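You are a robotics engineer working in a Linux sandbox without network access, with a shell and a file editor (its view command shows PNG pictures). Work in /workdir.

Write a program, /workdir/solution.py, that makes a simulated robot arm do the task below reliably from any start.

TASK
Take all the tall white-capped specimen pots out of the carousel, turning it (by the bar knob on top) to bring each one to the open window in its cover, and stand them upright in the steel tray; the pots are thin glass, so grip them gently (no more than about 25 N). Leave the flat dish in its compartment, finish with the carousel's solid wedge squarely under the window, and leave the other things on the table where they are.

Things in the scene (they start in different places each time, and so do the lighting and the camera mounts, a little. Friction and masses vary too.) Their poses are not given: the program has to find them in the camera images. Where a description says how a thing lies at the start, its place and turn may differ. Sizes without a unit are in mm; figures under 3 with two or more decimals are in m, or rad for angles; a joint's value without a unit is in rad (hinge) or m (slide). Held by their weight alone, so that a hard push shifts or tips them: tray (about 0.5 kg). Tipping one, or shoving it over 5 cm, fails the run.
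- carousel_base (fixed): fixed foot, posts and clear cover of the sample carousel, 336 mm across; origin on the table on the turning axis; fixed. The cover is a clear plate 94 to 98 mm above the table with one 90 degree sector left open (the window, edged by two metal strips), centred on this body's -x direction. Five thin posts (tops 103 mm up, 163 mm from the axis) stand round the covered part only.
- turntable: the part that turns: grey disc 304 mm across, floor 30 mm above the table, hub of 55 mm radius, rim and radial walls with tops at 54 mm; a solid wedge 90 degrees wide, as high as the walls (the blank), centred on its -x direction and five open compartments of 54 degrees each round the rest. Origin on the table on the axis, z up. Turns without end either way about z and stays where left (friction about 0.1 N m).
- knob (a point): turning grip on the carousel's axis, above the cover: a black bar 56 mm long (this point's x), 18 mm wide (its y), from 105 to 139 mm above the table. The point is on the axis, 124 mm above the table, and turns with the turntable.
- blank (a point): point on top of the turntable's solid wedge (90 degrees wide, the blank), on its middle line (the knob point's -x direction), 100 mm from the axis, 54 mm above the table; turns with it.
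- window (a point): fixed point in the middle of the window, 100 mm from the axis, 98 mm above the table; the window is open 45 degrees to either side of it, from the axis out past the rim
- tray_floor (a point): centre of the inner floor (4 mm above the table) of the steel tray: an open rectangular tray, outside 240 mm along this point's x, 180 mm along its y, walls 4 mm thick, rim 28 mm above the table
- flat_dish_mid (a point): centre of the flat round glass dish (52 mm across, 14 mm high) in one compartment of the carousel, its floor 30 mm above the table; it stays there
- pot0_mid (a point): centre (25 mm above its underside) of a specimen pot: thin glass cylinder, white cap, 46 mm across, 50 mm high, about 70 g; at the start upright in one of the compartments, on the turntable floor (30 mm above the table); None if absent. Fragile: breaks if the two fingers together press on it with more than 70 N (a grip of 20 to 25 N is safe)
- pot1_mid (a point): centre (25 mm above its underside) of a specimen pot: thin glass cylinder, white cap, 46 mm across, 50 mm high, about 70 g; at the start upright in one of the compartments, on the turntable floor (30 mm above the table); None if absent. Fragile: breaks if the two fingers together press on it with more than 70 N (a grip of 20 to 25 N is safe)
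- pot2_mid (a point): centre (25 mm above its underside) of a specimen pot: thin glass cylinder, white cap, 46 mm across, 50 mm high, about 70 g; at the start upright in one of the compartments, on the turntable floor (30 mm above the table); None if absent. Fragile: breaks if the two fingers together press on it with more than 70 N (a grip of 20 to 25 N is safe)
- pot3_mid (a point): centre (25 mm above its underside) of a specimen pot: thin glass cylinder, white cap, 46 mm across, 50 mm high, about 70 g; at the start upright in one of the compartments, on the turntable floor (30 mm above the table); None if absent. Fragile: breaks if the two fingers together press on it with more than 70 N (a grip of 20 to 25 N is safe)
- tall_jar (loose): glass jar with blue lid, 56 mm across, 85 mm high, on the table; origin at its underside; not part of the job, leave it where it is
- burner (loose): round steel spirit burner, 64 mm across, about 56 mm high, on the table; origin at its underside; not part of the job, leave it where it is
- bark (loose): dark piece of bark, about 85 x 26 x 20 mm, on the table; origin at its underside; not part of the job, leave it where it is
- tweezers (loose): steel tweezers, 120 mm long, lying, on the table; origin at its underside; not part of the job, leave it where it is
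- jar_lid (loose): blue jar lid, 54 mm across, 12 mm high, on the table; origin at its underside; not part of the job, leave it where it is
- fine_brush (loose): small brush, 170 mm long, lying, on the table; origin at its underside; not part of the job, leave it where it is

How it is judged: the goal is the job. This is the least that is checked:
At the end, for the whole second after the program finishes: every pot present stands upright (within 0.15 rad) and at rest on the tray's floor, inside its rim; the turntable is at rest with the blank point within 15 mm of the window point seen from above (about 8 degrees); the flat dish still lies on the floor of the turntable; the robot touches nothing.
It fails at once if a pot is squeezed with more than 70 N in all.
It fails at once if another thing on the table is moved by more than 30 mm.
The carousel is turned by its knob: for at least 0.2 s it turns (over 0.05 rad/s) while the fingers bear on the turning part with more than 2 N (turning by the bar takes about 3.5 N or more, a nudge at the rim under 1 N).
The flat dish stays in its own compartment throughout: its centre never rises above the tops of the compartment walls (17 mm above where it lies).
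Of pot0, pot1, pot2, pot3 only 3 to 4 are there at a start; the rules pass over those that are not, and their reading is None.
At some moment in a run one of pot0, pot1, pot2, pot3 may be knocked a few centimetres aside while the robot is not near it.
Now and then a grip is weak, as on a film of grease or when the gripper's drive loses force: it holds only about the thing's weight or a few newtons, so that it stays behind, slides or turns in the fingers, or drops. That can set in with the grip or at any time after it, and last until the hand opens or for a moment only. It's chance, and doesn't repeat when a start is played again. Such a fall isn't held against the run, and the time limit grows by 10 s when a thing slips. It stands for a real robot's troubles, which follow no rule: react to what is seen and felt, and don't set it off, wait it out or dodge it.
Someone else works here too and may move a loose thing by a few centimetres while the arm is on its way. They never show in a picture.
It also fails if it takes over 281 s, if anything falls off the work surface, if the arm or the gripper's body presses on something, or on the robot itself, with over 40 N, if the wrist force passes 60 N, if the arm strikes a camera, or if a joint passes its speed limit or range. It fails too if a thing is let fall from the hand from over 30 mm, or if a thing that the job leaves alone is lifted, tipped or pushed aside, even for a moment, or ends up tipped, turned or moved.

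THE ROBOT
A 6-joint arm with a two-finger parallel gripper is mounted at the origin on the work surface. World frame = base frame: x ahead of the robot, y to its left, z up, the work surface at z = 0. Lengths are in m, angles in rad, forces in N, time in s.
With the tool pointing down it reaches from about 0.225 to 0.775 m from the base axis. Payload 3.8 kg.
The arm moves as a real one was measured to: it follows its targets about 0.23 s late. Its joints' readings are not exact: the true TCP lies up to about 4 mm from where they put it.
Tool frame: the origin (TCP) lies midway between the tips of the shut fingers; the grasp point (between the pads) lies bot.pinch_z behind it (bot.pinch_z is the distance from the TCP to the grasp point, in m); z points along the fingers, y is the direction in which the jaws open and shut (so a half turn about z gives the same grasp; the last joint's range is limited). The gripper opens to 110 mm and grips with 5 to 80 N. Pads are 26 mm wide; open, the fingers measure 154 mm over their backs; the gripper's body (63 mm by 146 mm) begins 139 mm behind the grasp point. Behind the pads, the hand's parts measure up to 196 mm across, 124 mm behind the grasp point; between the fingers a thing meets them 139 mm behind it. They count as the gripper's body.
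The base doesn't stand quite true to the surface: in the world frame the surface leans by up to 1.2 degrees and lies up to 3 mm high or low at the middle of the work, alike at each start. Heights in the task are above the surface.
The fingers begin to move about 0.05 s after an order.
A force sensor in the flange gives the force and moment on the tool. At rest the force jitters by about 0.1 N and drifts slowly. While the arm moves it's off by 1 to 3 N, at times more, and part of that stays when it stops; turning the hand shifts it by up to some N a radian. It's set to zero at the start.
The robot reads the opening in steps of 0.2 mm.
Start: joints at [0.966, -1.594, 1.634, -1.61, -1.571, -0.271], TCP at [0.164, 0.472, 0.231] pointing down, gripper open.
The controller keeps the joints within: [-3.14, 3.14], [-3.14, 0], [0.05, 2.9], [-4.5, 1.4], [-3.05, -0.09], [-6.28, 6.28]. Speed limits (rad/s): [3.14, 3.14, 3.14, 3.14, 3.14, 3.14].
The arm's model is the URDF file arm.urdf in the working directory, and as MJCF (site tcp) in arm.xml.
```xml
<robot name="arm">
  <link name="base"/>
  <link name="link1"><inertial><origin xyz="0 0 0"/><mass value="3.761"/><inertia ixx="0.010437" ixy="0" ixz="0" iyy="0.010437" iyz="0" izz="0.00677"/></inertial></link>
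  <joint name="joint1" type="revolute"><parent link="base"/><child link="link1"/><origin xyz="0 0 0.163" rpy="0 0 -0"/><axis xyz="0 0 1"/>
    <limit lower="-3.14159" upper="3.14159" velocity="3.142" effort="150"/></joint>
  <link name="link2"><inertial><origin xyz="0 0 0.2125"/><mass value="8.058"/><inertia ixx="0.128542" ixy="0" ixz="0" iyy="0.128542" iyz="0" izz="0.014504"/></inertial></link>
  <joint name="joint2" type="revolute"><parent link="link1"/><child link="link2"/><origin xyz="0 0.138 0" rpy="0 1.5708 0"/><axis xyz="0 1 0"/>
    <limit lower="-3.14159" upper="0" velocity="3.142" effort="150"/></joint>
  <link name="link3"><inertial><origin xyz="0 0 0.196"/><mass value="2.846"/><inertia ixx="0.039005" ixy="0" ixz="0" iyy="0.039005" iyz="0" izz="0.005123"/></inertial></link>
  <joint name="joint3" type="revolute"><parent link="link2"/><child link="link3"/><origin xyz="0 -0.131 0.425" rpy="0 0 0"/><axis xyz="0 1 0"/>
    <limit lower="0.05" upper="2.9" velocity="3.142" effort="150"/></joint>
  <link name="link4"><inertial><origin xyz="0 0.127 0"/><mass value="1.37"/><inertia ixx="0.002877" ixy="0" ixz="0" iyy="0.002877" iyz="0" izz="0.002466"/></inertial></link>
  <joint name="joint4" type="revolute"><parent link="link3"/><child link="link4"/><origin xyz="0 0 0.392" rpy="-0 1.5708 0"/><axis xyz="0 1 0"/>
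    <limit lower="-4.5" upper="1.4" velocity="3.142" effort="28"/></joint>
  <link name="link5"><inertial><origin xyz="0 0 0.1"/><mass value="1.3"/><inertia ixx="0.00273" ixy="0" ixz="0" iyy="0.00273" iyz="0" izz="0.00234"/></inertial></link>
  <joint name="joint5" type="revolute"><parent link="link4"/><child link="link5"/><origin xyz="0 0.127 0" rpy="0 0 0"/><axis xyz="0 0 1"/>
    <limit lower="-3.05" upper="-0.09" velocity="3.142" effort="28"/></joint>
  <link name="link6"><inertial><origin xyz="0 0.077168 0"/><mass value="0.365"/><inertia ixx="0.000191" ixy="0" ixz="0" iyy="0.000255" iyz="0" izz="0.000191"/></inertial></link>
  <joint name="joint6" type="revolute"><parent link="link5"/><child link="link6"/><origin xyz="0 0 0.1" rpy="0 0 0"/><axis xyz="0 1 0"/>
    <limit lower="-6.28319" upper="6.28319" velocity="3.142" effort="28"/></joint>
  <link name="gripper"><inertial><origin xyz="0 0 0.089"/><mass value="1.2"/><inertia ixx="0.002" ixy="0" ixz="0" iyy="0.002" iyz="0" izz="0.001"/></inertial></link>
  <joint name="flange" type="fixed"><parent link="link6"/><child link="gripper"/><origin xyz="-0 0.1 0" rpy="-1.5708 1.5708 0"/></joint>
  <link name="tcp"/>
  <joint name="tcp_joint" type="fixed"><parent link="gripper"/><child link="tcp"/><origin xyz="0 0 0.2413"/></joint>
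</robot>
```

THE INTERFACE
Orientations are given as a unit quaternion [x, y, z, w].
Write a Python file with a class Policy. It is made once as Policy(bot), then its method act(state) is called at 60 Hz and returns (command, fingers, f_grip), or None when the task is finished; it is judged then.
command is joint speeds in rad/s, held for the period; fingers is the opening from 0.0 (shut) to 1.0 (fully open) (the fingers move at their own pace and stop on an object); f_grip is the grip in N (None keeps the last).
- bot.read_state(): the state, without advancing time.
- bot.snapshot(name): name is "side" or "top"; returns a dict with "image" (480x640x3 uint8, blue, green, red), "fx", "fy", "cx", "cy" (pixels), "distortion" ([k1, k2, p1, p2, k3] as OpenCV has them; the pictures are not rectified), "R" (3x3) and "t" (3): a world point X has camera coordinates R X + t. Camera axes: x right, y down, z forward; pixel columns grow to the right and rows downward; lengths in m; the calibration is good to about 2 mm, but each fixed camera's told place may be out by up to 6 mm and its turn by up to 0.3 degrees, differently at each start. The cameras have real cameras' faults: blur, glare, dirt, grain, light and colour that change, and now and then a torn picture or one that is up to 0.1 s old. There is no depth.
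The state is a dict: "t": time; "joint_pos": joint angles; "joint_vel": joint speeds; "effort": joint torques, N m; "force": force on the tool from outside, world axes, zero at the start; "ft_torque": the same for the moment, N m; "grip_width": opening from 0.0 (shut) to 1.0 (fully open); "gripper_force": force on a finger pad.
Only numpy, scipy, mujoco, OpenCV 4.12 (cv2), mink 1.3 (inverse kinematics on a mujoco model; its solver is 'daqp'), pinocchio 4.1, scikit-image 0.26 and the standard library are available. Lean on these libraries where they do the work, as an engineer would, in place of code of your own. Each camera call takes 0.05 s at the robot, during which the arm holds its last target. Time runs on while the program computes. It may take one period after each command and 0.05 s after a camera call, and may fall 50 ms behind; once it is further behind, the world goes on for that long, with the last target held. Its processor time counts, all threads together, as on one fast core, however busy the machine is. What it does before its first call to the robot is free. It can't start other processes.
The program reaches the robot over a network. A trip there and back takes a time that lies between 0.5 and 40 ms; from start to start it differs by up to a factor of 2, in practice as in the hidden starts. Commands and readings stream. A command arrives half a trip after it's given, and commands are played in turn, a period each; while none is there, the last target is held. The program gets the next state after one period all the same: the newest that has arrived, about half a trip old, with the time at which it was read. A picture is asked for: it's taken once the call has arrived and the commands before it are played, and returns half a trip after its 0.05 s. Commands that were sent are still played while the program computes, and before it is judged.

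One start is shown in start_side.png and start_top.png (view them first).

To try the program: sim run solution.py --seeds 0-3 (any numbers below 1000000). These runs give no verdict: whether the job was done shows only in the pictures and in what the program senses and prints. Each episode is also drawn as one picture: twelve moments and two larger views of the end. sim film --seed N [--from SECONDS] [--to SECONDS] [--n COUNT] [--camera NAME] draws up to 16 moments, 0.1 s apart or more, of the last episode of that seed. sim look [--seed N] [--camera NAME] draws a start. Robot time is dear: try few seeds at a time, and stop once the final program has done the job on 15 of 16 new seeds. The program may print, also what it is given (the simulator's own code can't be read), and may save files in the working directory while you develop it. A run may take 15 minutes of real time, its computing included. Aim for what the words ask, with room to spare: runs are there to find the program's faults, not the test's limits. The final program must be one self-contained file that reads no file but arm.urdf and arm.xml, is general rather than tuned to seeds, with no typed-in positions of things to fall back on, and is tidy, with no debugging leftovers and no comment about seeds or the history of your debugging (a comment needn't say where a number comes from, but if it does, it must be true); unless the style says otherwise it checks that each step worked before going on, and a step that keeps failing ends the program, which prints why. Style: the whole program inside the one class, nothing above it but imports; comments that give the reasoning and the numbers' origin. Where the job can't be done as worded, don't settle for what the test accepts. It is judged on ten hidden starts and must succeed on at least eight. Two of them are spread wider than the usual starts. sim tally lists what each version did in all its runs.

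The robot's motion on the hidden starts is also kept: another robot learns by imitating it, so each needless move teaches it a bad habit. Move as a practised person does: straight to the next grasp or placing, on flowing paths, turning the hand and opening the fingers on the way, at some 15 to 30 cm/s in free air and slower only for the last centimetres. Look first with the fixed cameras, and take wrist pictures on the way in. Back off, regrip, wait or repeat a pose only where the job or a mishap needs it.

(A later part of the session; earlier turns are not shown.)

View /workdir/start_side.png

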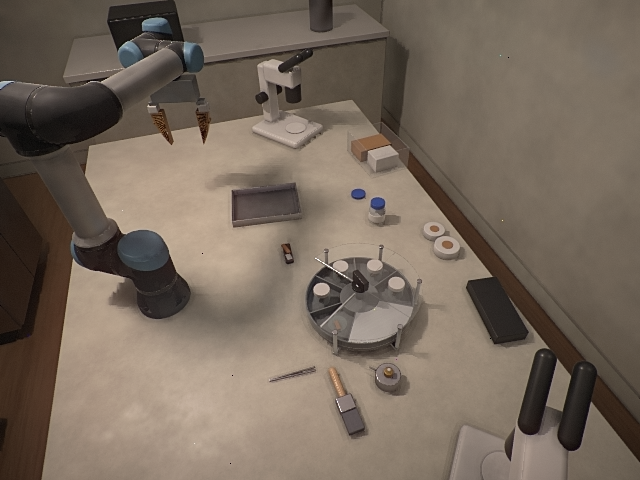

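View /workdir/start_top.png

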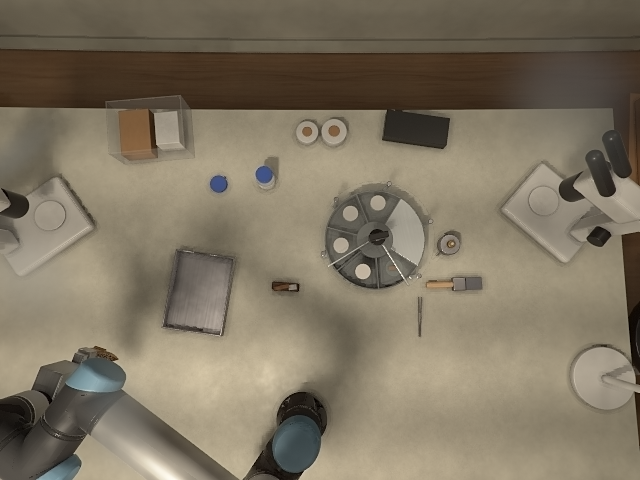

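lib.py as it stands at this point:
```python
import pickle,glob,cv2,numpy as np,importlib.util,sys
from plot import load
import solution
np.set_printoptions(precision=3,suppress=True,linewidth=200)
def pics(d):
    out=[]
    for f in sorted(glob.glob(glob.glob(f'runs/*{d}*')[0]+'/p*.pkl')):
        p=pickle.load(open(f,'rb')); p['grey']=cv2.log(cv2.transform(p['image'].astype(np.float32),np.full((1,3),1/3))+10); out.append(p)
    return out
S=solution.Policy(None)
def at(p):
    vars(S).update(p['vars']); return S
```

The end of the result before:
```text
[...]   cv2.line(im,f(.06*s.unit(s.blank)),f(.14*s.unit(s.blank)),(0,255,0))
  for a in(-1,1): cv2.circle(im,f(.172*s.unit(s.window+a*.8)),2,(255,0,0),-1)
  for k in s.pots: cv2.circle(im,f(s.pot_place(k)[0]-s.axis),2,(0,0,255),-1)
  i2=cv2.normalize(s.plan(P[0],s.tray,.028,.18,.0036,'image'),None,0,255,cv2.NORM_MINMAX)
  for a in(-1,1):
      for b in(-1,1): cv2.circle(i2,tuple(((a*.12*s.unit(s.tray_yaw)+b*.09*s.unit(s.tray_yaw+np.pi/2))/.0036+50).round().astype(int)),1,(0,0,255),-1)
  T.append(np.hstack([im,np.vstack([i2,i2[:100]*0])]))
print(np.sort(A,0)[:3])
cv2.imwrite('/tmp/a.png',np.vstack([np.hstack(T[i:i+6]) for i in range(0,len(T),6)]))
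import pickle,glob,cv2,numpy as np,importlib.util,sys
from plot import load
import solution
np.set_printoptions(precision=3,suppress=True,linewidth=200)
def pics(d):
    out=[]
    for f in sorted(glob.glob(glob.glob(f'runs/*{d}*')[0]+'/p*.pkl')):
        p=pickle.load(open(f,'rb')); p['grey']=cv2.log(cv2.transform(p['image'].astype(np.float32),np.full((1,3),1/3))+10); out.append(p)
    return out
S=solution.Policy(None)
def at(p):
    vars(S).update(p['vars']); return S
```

```bash
cd /workdir && cat -n solution.py | sed -n '663,836p'; cat v0.py; cat t8.py
```

```text
   663	    def circle_map(self, pic, centre, z, half):
   664	        """How well a cap's outline fits, be it brighter or darker: the tray's floor can outshine a cap."""
   665	        gx, gy = cv2.split(self.edges(pic, centre, z, half, soft=0.006))
   666	        cos, sin = self.ring(0.023, 0.002, 2)
   667	        return cv2.filter2D(gx * gx - gy * gy, -1, cos) + cv2.filter2D(2 * gx * gy, -1, sin)
   668	
   669	    def clutter_gap(self, top):
   670	        """A function for the distance from table points to the nearest sharp edge in the picture."""
   671	        strength = np.linalg.norm(self.edges(top, np.zeros(2), 0.010, 0.9, 0.005), axis=-1)
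   672	        gap = 0.005 * cv2.distanceTransform(cv2.medianBlur(np.uint8(strength < 0.35), 3), cv2.DIST_L2, 5)
   673	        return lambda xy: self.sample(gap, 0.005, xy.reshape(-1, 1, 2)).reshape(xy.shape[:-1])
   674	
   675	    # ------------------------------------------------------------------ finding the carousel and the tray
   676	
   677	    def survey(self):
   678	        """Finds everything in a first pair of pictures; takes another pair if that is not convincing."""
   679	        for _ in range(5):
   680	            self.shift = {"top": np.zeros(2), "side": np.zeros(2)}
   681	            pics = self.pictures()
   682	            self.axis, axis_score = self.find_axis(pics[0])
   683	            self.tray, self.tray_yaw, tray_score = self.find_tray(pics[0])
   684	            self.register(pics)
   685	            self.fit_tray(pics)
   686	            self.window, window_score = self.find_window(pics)
   687	            self.blank, blank_score = self.find_blank(pics)
   688	            self.pots = {k: cap[1:] for k, cap in enumerate(self.find_caps(pics)) if cap[0] > self.CAP_SEEN}
   689	            if (axis_score > 0.45 and tray_score > 0.7 and window_score > 2.6 and blank_score > 2.5
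   690	                    and len(self.pots) in (3, 4)):
   691	                # The rim as each camera sees it now is the template for noticing that the tray has moved.
   692	                on_rim = abs(self.wall_gap(self.tray + self.grid(0.15, 0.002)) + 0.002) < 0.012
   693	                self.rims = {p["name"]: self.edges(p, self.tray, 0.028, 0.15) * on_rim[..., None] for p in pics}
   694	                self.first_pics = pics
   695	                return
   696	        raise self.Failure("the carousel, three or four pots and the tray cannot all be made out")
   697	
   698	    def find_axis(self, top):
   699	        """The dark turntable with the knob's black boss (24 mm radius in the pictures) at its centre."""
   700	        mid, half, step = np.array([0.4, 0.0]), 0.62, 0.004   # the arm's reach ahead of the base
   701	        rim = -self.disc_map(top, mid, 0.054, half, step, 0.152, 0.006)
   702	        boss = -self.disc_map(top, mid, 0.110, half, step, 0.024, 0.03)
   703	        score = rim + 0.5 * cv2.dilate(boss, np.ones((3, 3)))
   704	        rough = mid + self.grid(half, step).reshape(-1, 2)[score.argmax()]
   705	        # Refined on the edges of the rim and of the hub.
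   706	        at = self.sampler(top, rough, 0.054, 0.18)
   707	        u, g = self.unit(np.radians(np.arange(0, 360, 3))), self.grid(0.012, 0.001).reshape(-1, 1, 2)
   708	        fit = (np.tanh((at(g + 0.154 * u) - at(g + 0.150 * u)) / 0.15)
   709	               + 0.7 * np.tanh(abs(at(g + 0.057 * u) - at(g + 0.053 * u)) / 0.1)).mean(1)
   710	        return rough + self.peak(fit, g, 0.9), score.max()
   711	
   712	    def register(self, pics):
   713	        """Makes the cameras agree on the caps, trusting the top one more for its steeper view.
   714	
   715	        The caps are taken to be 78 mm up rather than 80, since their white sides show as well.
   716	        """
   717	        top, side = (np.maximum(self.disc_map(p, self.axis, 0.078, 0.18) - 0.25, 0) ** 2 for p in pics)
   718	        match = cv2.matchTemplate(side, top[15:-15, 15:-15], cv2.TM_CCORR)
   719	        self.shift["side"] = self.peak(match, self.grid(0.030, 0.002), 0.7)
   720	        self.move_axis(0.3 * self.shift["side"])
   721	
   722	    def find_window(self, pics):
   723	        """Bearing of the window. In the pictures its strips are bright lines 2.5 mm outside its edges,
   724	        and the posts stand every 60 degrees from it."""
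   725	        score, bearings = 0, np.radians(np.arange(360))
   726	        for pic in pics:
   727	            at = self.sampler(pic, self.axis, 0.099, 0.18)
   728	            for side in (-1, 1):
   729	                u = self.unit(bearings + side * np.pi / 4)[:, None]
   730	                out = u[..., ::-1] * [-side, side]
   731	                p = u * np.arange(0.035, 0.166, 0.003)[:, None] + 0.0025 * out
   732	                ridge = at(p) - np.maximum(at(p - 0.0045 * out), at(p + 0.0045 * out))
   733	                score = score + np.tanh(np.maximum(ridge, 0) / 0.08).mean(1)
   734	            at = self.sampler(pic, self.axis, 0.102, 0.18)
   735	            p, u = 0.163 * self.unit(bearings)[:, None], self.unit(bearings[::30])
   736	            post = np.tanh(np.percentile(abs(at(p + 0.009 * u) - at(p + 0.0035 * u)), 35, axis=1) / 0.08)
   737	            score = score + np.mean([np.roll(post, k) for k in range(60, 360, 60)], 0)
   738	        return bearings[score.argmax()], score.max()
   739	
   740	    def find_blank(self, pics, near=None):
   741	        """Bearing of the wedge: a light sector with edges at 45 degrees, and thin walls at 99 and 153."""
   742	        score, bearings = 0, np.radians(np.arange(360))
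   743	        u = self.unit(bearings)[:, None]
   744	        p, across = u * np.arange(0.062, 0.148, 0.003)[:, None], 0.004 * u[..., ::-1] * [-1, 1]
   745	        for pic in pics:
   746	            at = self.sampler(pic, self.axis, 0.054, 0.16)
   747	            before, on, after = at(p - across), at(p), at(p + across)
   748	            wall = np.tanh((on - (before + after) / 2) / 0.06).mean(1)
   749	            rise = np.tanh((after - before) / 0.15).mean(1)
   750	            light = np.percentile(on, 25, axis=1)
   751	            light = np.tanh((light - np.median(light)) / 0.15)
   752	            # A fit that is out by whole compartments has a wall 9 degrees from its wedge's middle.
   753	            score = (score + sum(np.roll(wall, k) for k in (-153, -99, 99, 153))
   754	                     + np.roll(rise, 45) - np.roll(rise, -45)
   755	                     + np.mean([np.roll(light, k) for k in range(-40, 41, 4)], 0)
   756	                     - sum(np.roll(np.maximum(wall, abs(rise)), k) for k in (-9, 9)))
   757	        if near is not None:
   758	            score[abs(self.wrap(bearings - near)) > 0.4] = -np.inf   # under half a compartment
   759	        return bearings[score.argmax()], score.max() / len(pics)
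   760	
   761	    def find_caps(self, pics):
   762	        """For each compartment: score, radius and bearing (from the wedge) of the likeliest cap."""
   763	        g = self.grid(0.16, 0.002)
   764	        # The outline counts whatever its sign, since the wedge behind a cap may outshine it.
   765	        score = np.mean([0.4 * self.disc_map(p, self.axis, 0.078, 0.16) + 0.6 * self.circle_map(p, self.axis, 0.078, 0.16)
   766	                         for p in pics], 0)
   767	        samplers = [self.sampler(p, self.axis, 0.078, 0.17) for p in pics]
   768	        rings = np.array([0.008, 0.016, 0.030, 0.034])[:, None, None] * self.unit(np.arange(24) * np.pi / 12)
   769	        r = np.linalg.norm(g, axis=-1)
   770	        band = (r > 0.072) & (r < 0.132)   # where a pot fits between hub and rim, with 5 mm to spare
   771	        g, r, score = g[band], r[band], score[band]
   772	        bearing, caps = np.arctan2(g[:, 1], g[:, 0]) - self.blank, []
   773	        for slot in self.SLOTS:
   774	            inside = abs(self.wrap(bearing - slot)) < np.radians(27) - np.arcsin(0.018 / r)
   775	            x, y = self.peak(score[inside], g[inside])
   776	            # The dish is round too, but hardly brighter than what surrounds it.
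   777	            on, around = np.median([at(rings + [x, y]).reshape(2, -1) for at in samplers], axis=2).T
   778	            white = 0.3 * np.tanh((on - around) / 0.25).mean()
   779	            caps.append((score[inside].max() + white, np.hypot(x, y), self.wrap(np.arctan2(y, x) - self.blank)))
   780	        return np.array(caps)
   781	
   782	    def track_carousel(self, pics):
   783	        """Updates the turntable's angle and its pots; returns which compartments show a cap."""
   784	        blank, score = self.find_blank(pics, near=self.blank)
   785	        # The side camera alone is good to some 2 degrees, no better than what the hand has felt.
   786	        if score > 2.0 and (len(pics) > 1 or abs(self.wrap(blank - self.blank)) > 0.06):
   787	            self.blank = blank
   788	        caps = self.find_caps(pics)
   789	        seen = caps[:, 0] > self.CAP_SEEN
   790	        for k in np.flatnonzero(seen):
   791	            # A pot not known to be there (it fell back, or was overlooked) needs both cameras' word.
   792	            if k in self.pots or (len(pics) > 1 and len(self.pots) + len(self.placed) < 4):
   793	                self.pots[k] = caps[k, 1:]
   794	        return seen
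   795	
   796	    def find_tray(self, top):
   797	        """Rough pose of the 240 x 180 mm rectangle within reach that has straight edges on all four sides."""
   798	        mid, half, step = np.array([0.35, 0.0]), 0.72, 0.005
   799	        view = cv2.GaussianBlur(self.plan(top, mid, 0.028, half, step), (0, 0), 0.6)
   800	        places = mid + self.grid(half, step)
   801	        in_reach, best = np.linalg.norm(places, axis=-1) < 0.8, (mid, 0.0, -1.0)
   802	        for yaw in range(0, 180, 6):
   803	            turn = cv2.getRotationMatrix2D((len(view) // 2,) * 2, yaw, 1)
   804	            turned = cv2.warpAffine(view, turn, view.shape, borderMode=cv2.BORDER_REPLICATE)
   805	            gx, gy = abs(cv2.Sobel(turned, -1, 1, 0)), abs(cv2.Sobel(turned, -1, 0, 1))
   806	            edge = (gx - gy) / (gx + gy + 0.25)
   807	            # In 5 mm pixels: ends 33 long and 24 from the centre, flanks 45 long and 18 from it.
   808	            ends = cv2.dilate(cv2.blur(edge, (1, 33)), np.ones((1, 3)))
   809	            flanks = cv2.dilate(cv2.blur(-edge, (45, 1)), np.ones((3, 1)))
   810	            sides = np.array([np.roll(ends, 24, 1), np.roll(ends, -24, 1),
   811	                              np.roll(flanks, 18, 0), np.roll(flanks, -18, 0)])
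   812	            score = in_reach * cv2.warpAffine(sides.mean(0) + sides.min(0), turn, view.shape,
   813	                                              flags=cv2.WARP_INVERSE_MAP | cv2.INTER_LINEAR)
   814	            if score.max() > best[2]:
   815	                best = places.reshape(-1, 2)[score.argmax()], np.radians(yaw), score.max()
   816	        return best
   817	
   818	    def fit_tray(self, pics):
   819	        """Refines the pose on the rim's thin highlight, since the rough one may have caught the tray's shadow."""
   820	        offsets, fits = np.arange(-0.033, 0.033, 0.0015), []
   821	        samplers = [self.sampler(p, self.tray, 0.028, 0.185) for p in pics]
   822	        for yaw in self.tray_yaw + np.radians(np.arange(-6, 6.1, 1.5)):
   823	            total, centre = 0, self.tray
   824	            for angle, out, along in ((yaw, 0.118, 0.085), (yaw + np.pi / 2, 0.088, 0.115)):
   825	                u, score = self.unit(angle), 0
   826	                line = np.linspace(-along, along, 30)[:, None] * self.unit(angle + np.pi / 2)
   827	                for at, side in itertools.product(samplers, (-1, 1)):
   828	                    p = (offsets[:, None, None] + side * out) * u + line
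   829	                    on, outer, inner = at(p), at(p + side * 0.004 * u), at(p - side * 0.004 * u)
   830	                    score = score + (np.tanh(np.maximum(on - np.maximum(outer, inner), 0) / 0.08)
   831	                                     + 0.5 * np.tanh(np.maximum(on - inner, 0) / 0.15)).mean(1)
   832	                total, centre = total + score.max(), centre + offsets[score.argmax()] * u
   833	            fits.append((total, centre, yaw))
   834	        _, self.tray, self.tray_yaw = max(fits, key=lambda fit: fit[0])
   835	
   836	    def track_tray(self, pic, moves=True):
import pickle,glob,cv2,numpy as np
D=[pickle.load(open(f,'rb')) for f in sorted(glob.glob('data/s_*.pkl'))]
def proj(c,P):
    X=P@c['R'].T+c['t']; x=X[...,0]/X[...,2]; y=X[...,1]/X[...,2]
    k1,k2,p1,p2,k3=c['distortion']; r=x*x+y*y; g=1+r*(k1+r*(k2+r*k3))
    return c['fx']*(x*g+2*p1*x*y+p2*(r+2*x*x))+c['cx'], c['fy']*(y*g+p1*(r+2*y*y)+2*p2*x*y)+c['cy']
def warp(c,x0,x1,y0,y1,z,s,im=None):
    X,Y=np.meshgrid(np.arange(x0,x1,s),np.arange(y0,y1,s),indexing='ij')
    u,v=proj(c,np.stack([X,Y,X*0+z],-1))
    return cv2.remap(c['image'] if im is None else im,u.astype('f4'),v.astype('f4'),cv2.INTER_CUBIC)
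def find(c):
    s=.003; g=np.log(warp(c,.1,.9,-.6,.6,.054,s).astype('f4').mean(2)+10)
    g=cv2.GaussianBlur(g,(0,0),1)
    gx=cv2.Sobel(g,-1,0,1)/8; gy=cv2.Sobel(g,-1,1,0)/8; m=np.hypot(gx,gy)+.02
    gx/=m; gy/=m
    a=np.arange(-56,57)*s; X,Y=np.meshgrid(a,a,indexing='ij'); r=np.hypot(X,Y)+1e-9
    w=np.exp(-.5*((r-.152)/.002)**2); w/=w.sum()
    S=cv2.filter2D(gx,-1,w*X/r)+cv2.filter2D(gy,-1,w*Y/r)
    i,j=np.unravel_index(S.argmax(),S.shape)
    return .1+i*s,-.6+j*s,S.max()
if __name__=='__main__':
  T=[]
  for k,d in enumerate(D):
    a=find(d['top'][0]); b=find(d['side'][0]); print(k,np.round(a,3),np.round(b,3),[np.round(-d[n][0]['R'].T@d[n][0]['t'],2) for n in ['top','side']])
    T.append([cv2.normalize(warp(d[n][0],a[0]-.2,a[0]+.1999,a[1]-.2,a[1]+.1999,.054,.00085),None,0,255,cv2.NORM_MINMAX) for n in ['top','side']])
  sel=[0,1,3,5,9,13,17,22]
  cv2.imwrite('/tmp/a.png',np.vstack([np.hstack(T[sel[2*i]]+T[sel[2*i+1]]) for i in range(4)]))
from lib import *
from v0 import D
import pickle
SS=[]
for n,d in enumerate(D):
    class B:
        def snapshot(s,n): return d[n][0]
    s=solution.Policy(B()); s.survey(); SS.append({k:v for k,v in vars(s).items() if k in('axis','shift','tray','tray_yaw','first_pics','blank','window')})
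pickle.dump(SS,open('/tmp/ss.pkl','wb'))
T=[]
for n in (24+6,24+12,24+26,24+16,24+42,24+46):
    vars(S).update(SS[n]); r=[]
    for p in S.first_pics:
        im=cv2.normalize(S.plan(p,S.tray,.028,.16,.0007,'image'),None,0,255,32); h=len(im)//2
        for a in(-1,1):
          for b in(-1,1): cv2.circle(im,tuple(((a*.12*S.unit(S.tray_yaw)+b*.09*S.unit(S.tray_yaw+np.pi/2))/.0007+h).round().astype(int)),2,(0,0,255),-1)
        r.append(im)
    T.append(np.hstack(r))
cv2.imwrite('/tmp/a.png',np.vstack([np.hstack(T[i:i+2]) for i in(0,2,4)]))
```

```bash
cd /workdir && python t8.py; cp /tmp/a.png /tmp/c.png
cat > t9.py <<'E'
from lib import *
import pickle
SS=pickle.load(open('/tmp/ss.pkl','rb'))
off=np.arange(-.03,.0301,.0005)
cols=[]
for ci in (0,1):
  for k in range(4):
    rows=[]
    for d in SS:
        vars(S).update(d); p=S.first_pics[ci]; at=S.sampler(p,S.tray,.028,.185)
        cam=-(p['R'].T@p['t'])[:2]-S.tray
        ang,out,al=((S.tray_yaw,.118,.075),(S.tray_yaw+np.pi/2,.088,.1))[k//2]
        u=S.unit(ang); u=u*np.sign(u@cam)*(1 if k%2==0 else -1)
        line=np.linspace(-al,al,30)[:,None]*S.unit(ang+np.pi/2)
        v=at((off[:,None,None]+out)*u+line).mean(1); v=v-v[-10:].mean()
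        rows.append(np.tile(v,(10,1)))
    im=np.clip(128+np.vstack(rows)*150,0,255).astype('u1'); im=cv2.resize(im,None,fx=1.8,fy=1); im[::2,im.shape[1]//2]=0
    cols+= [im,im[:,:4]*0]
cv2.imwrite('/tmp/a.png',np.hstack(cols))
print([np.round(-(p['R'].T@p['t']),2) for p in S.first_pics], np.round([np.r_[d['tray'],d['tray_yaw']] for d in SS[:12]],2))
E
python t9.py
```

View /tmp/c.png

View /tmp/a.png

```text
[array([ 0.42, -0.04,  1.25]), array([ 0.23, -0.91,  1.02])] [[ 0.45  0.39  0.34]
 [ 0.57  0.4  -0.03]
 [ 0.57  0.33  0.  ]
 [ 0.47  0.21  2.98]
 [ 0.5   0.38  0.24]
 [ 0.56  0.27 -0.03]
 [ 0.55  0.37  0.37]
 [ 0.49  0.23  3.04]
 [ 0.39  0.24  0.18]
 [ 0.54  0.39  2.78]
 [ 0.53  0.31  2.93]
 [ 0.6   0.38  0.18]]
```

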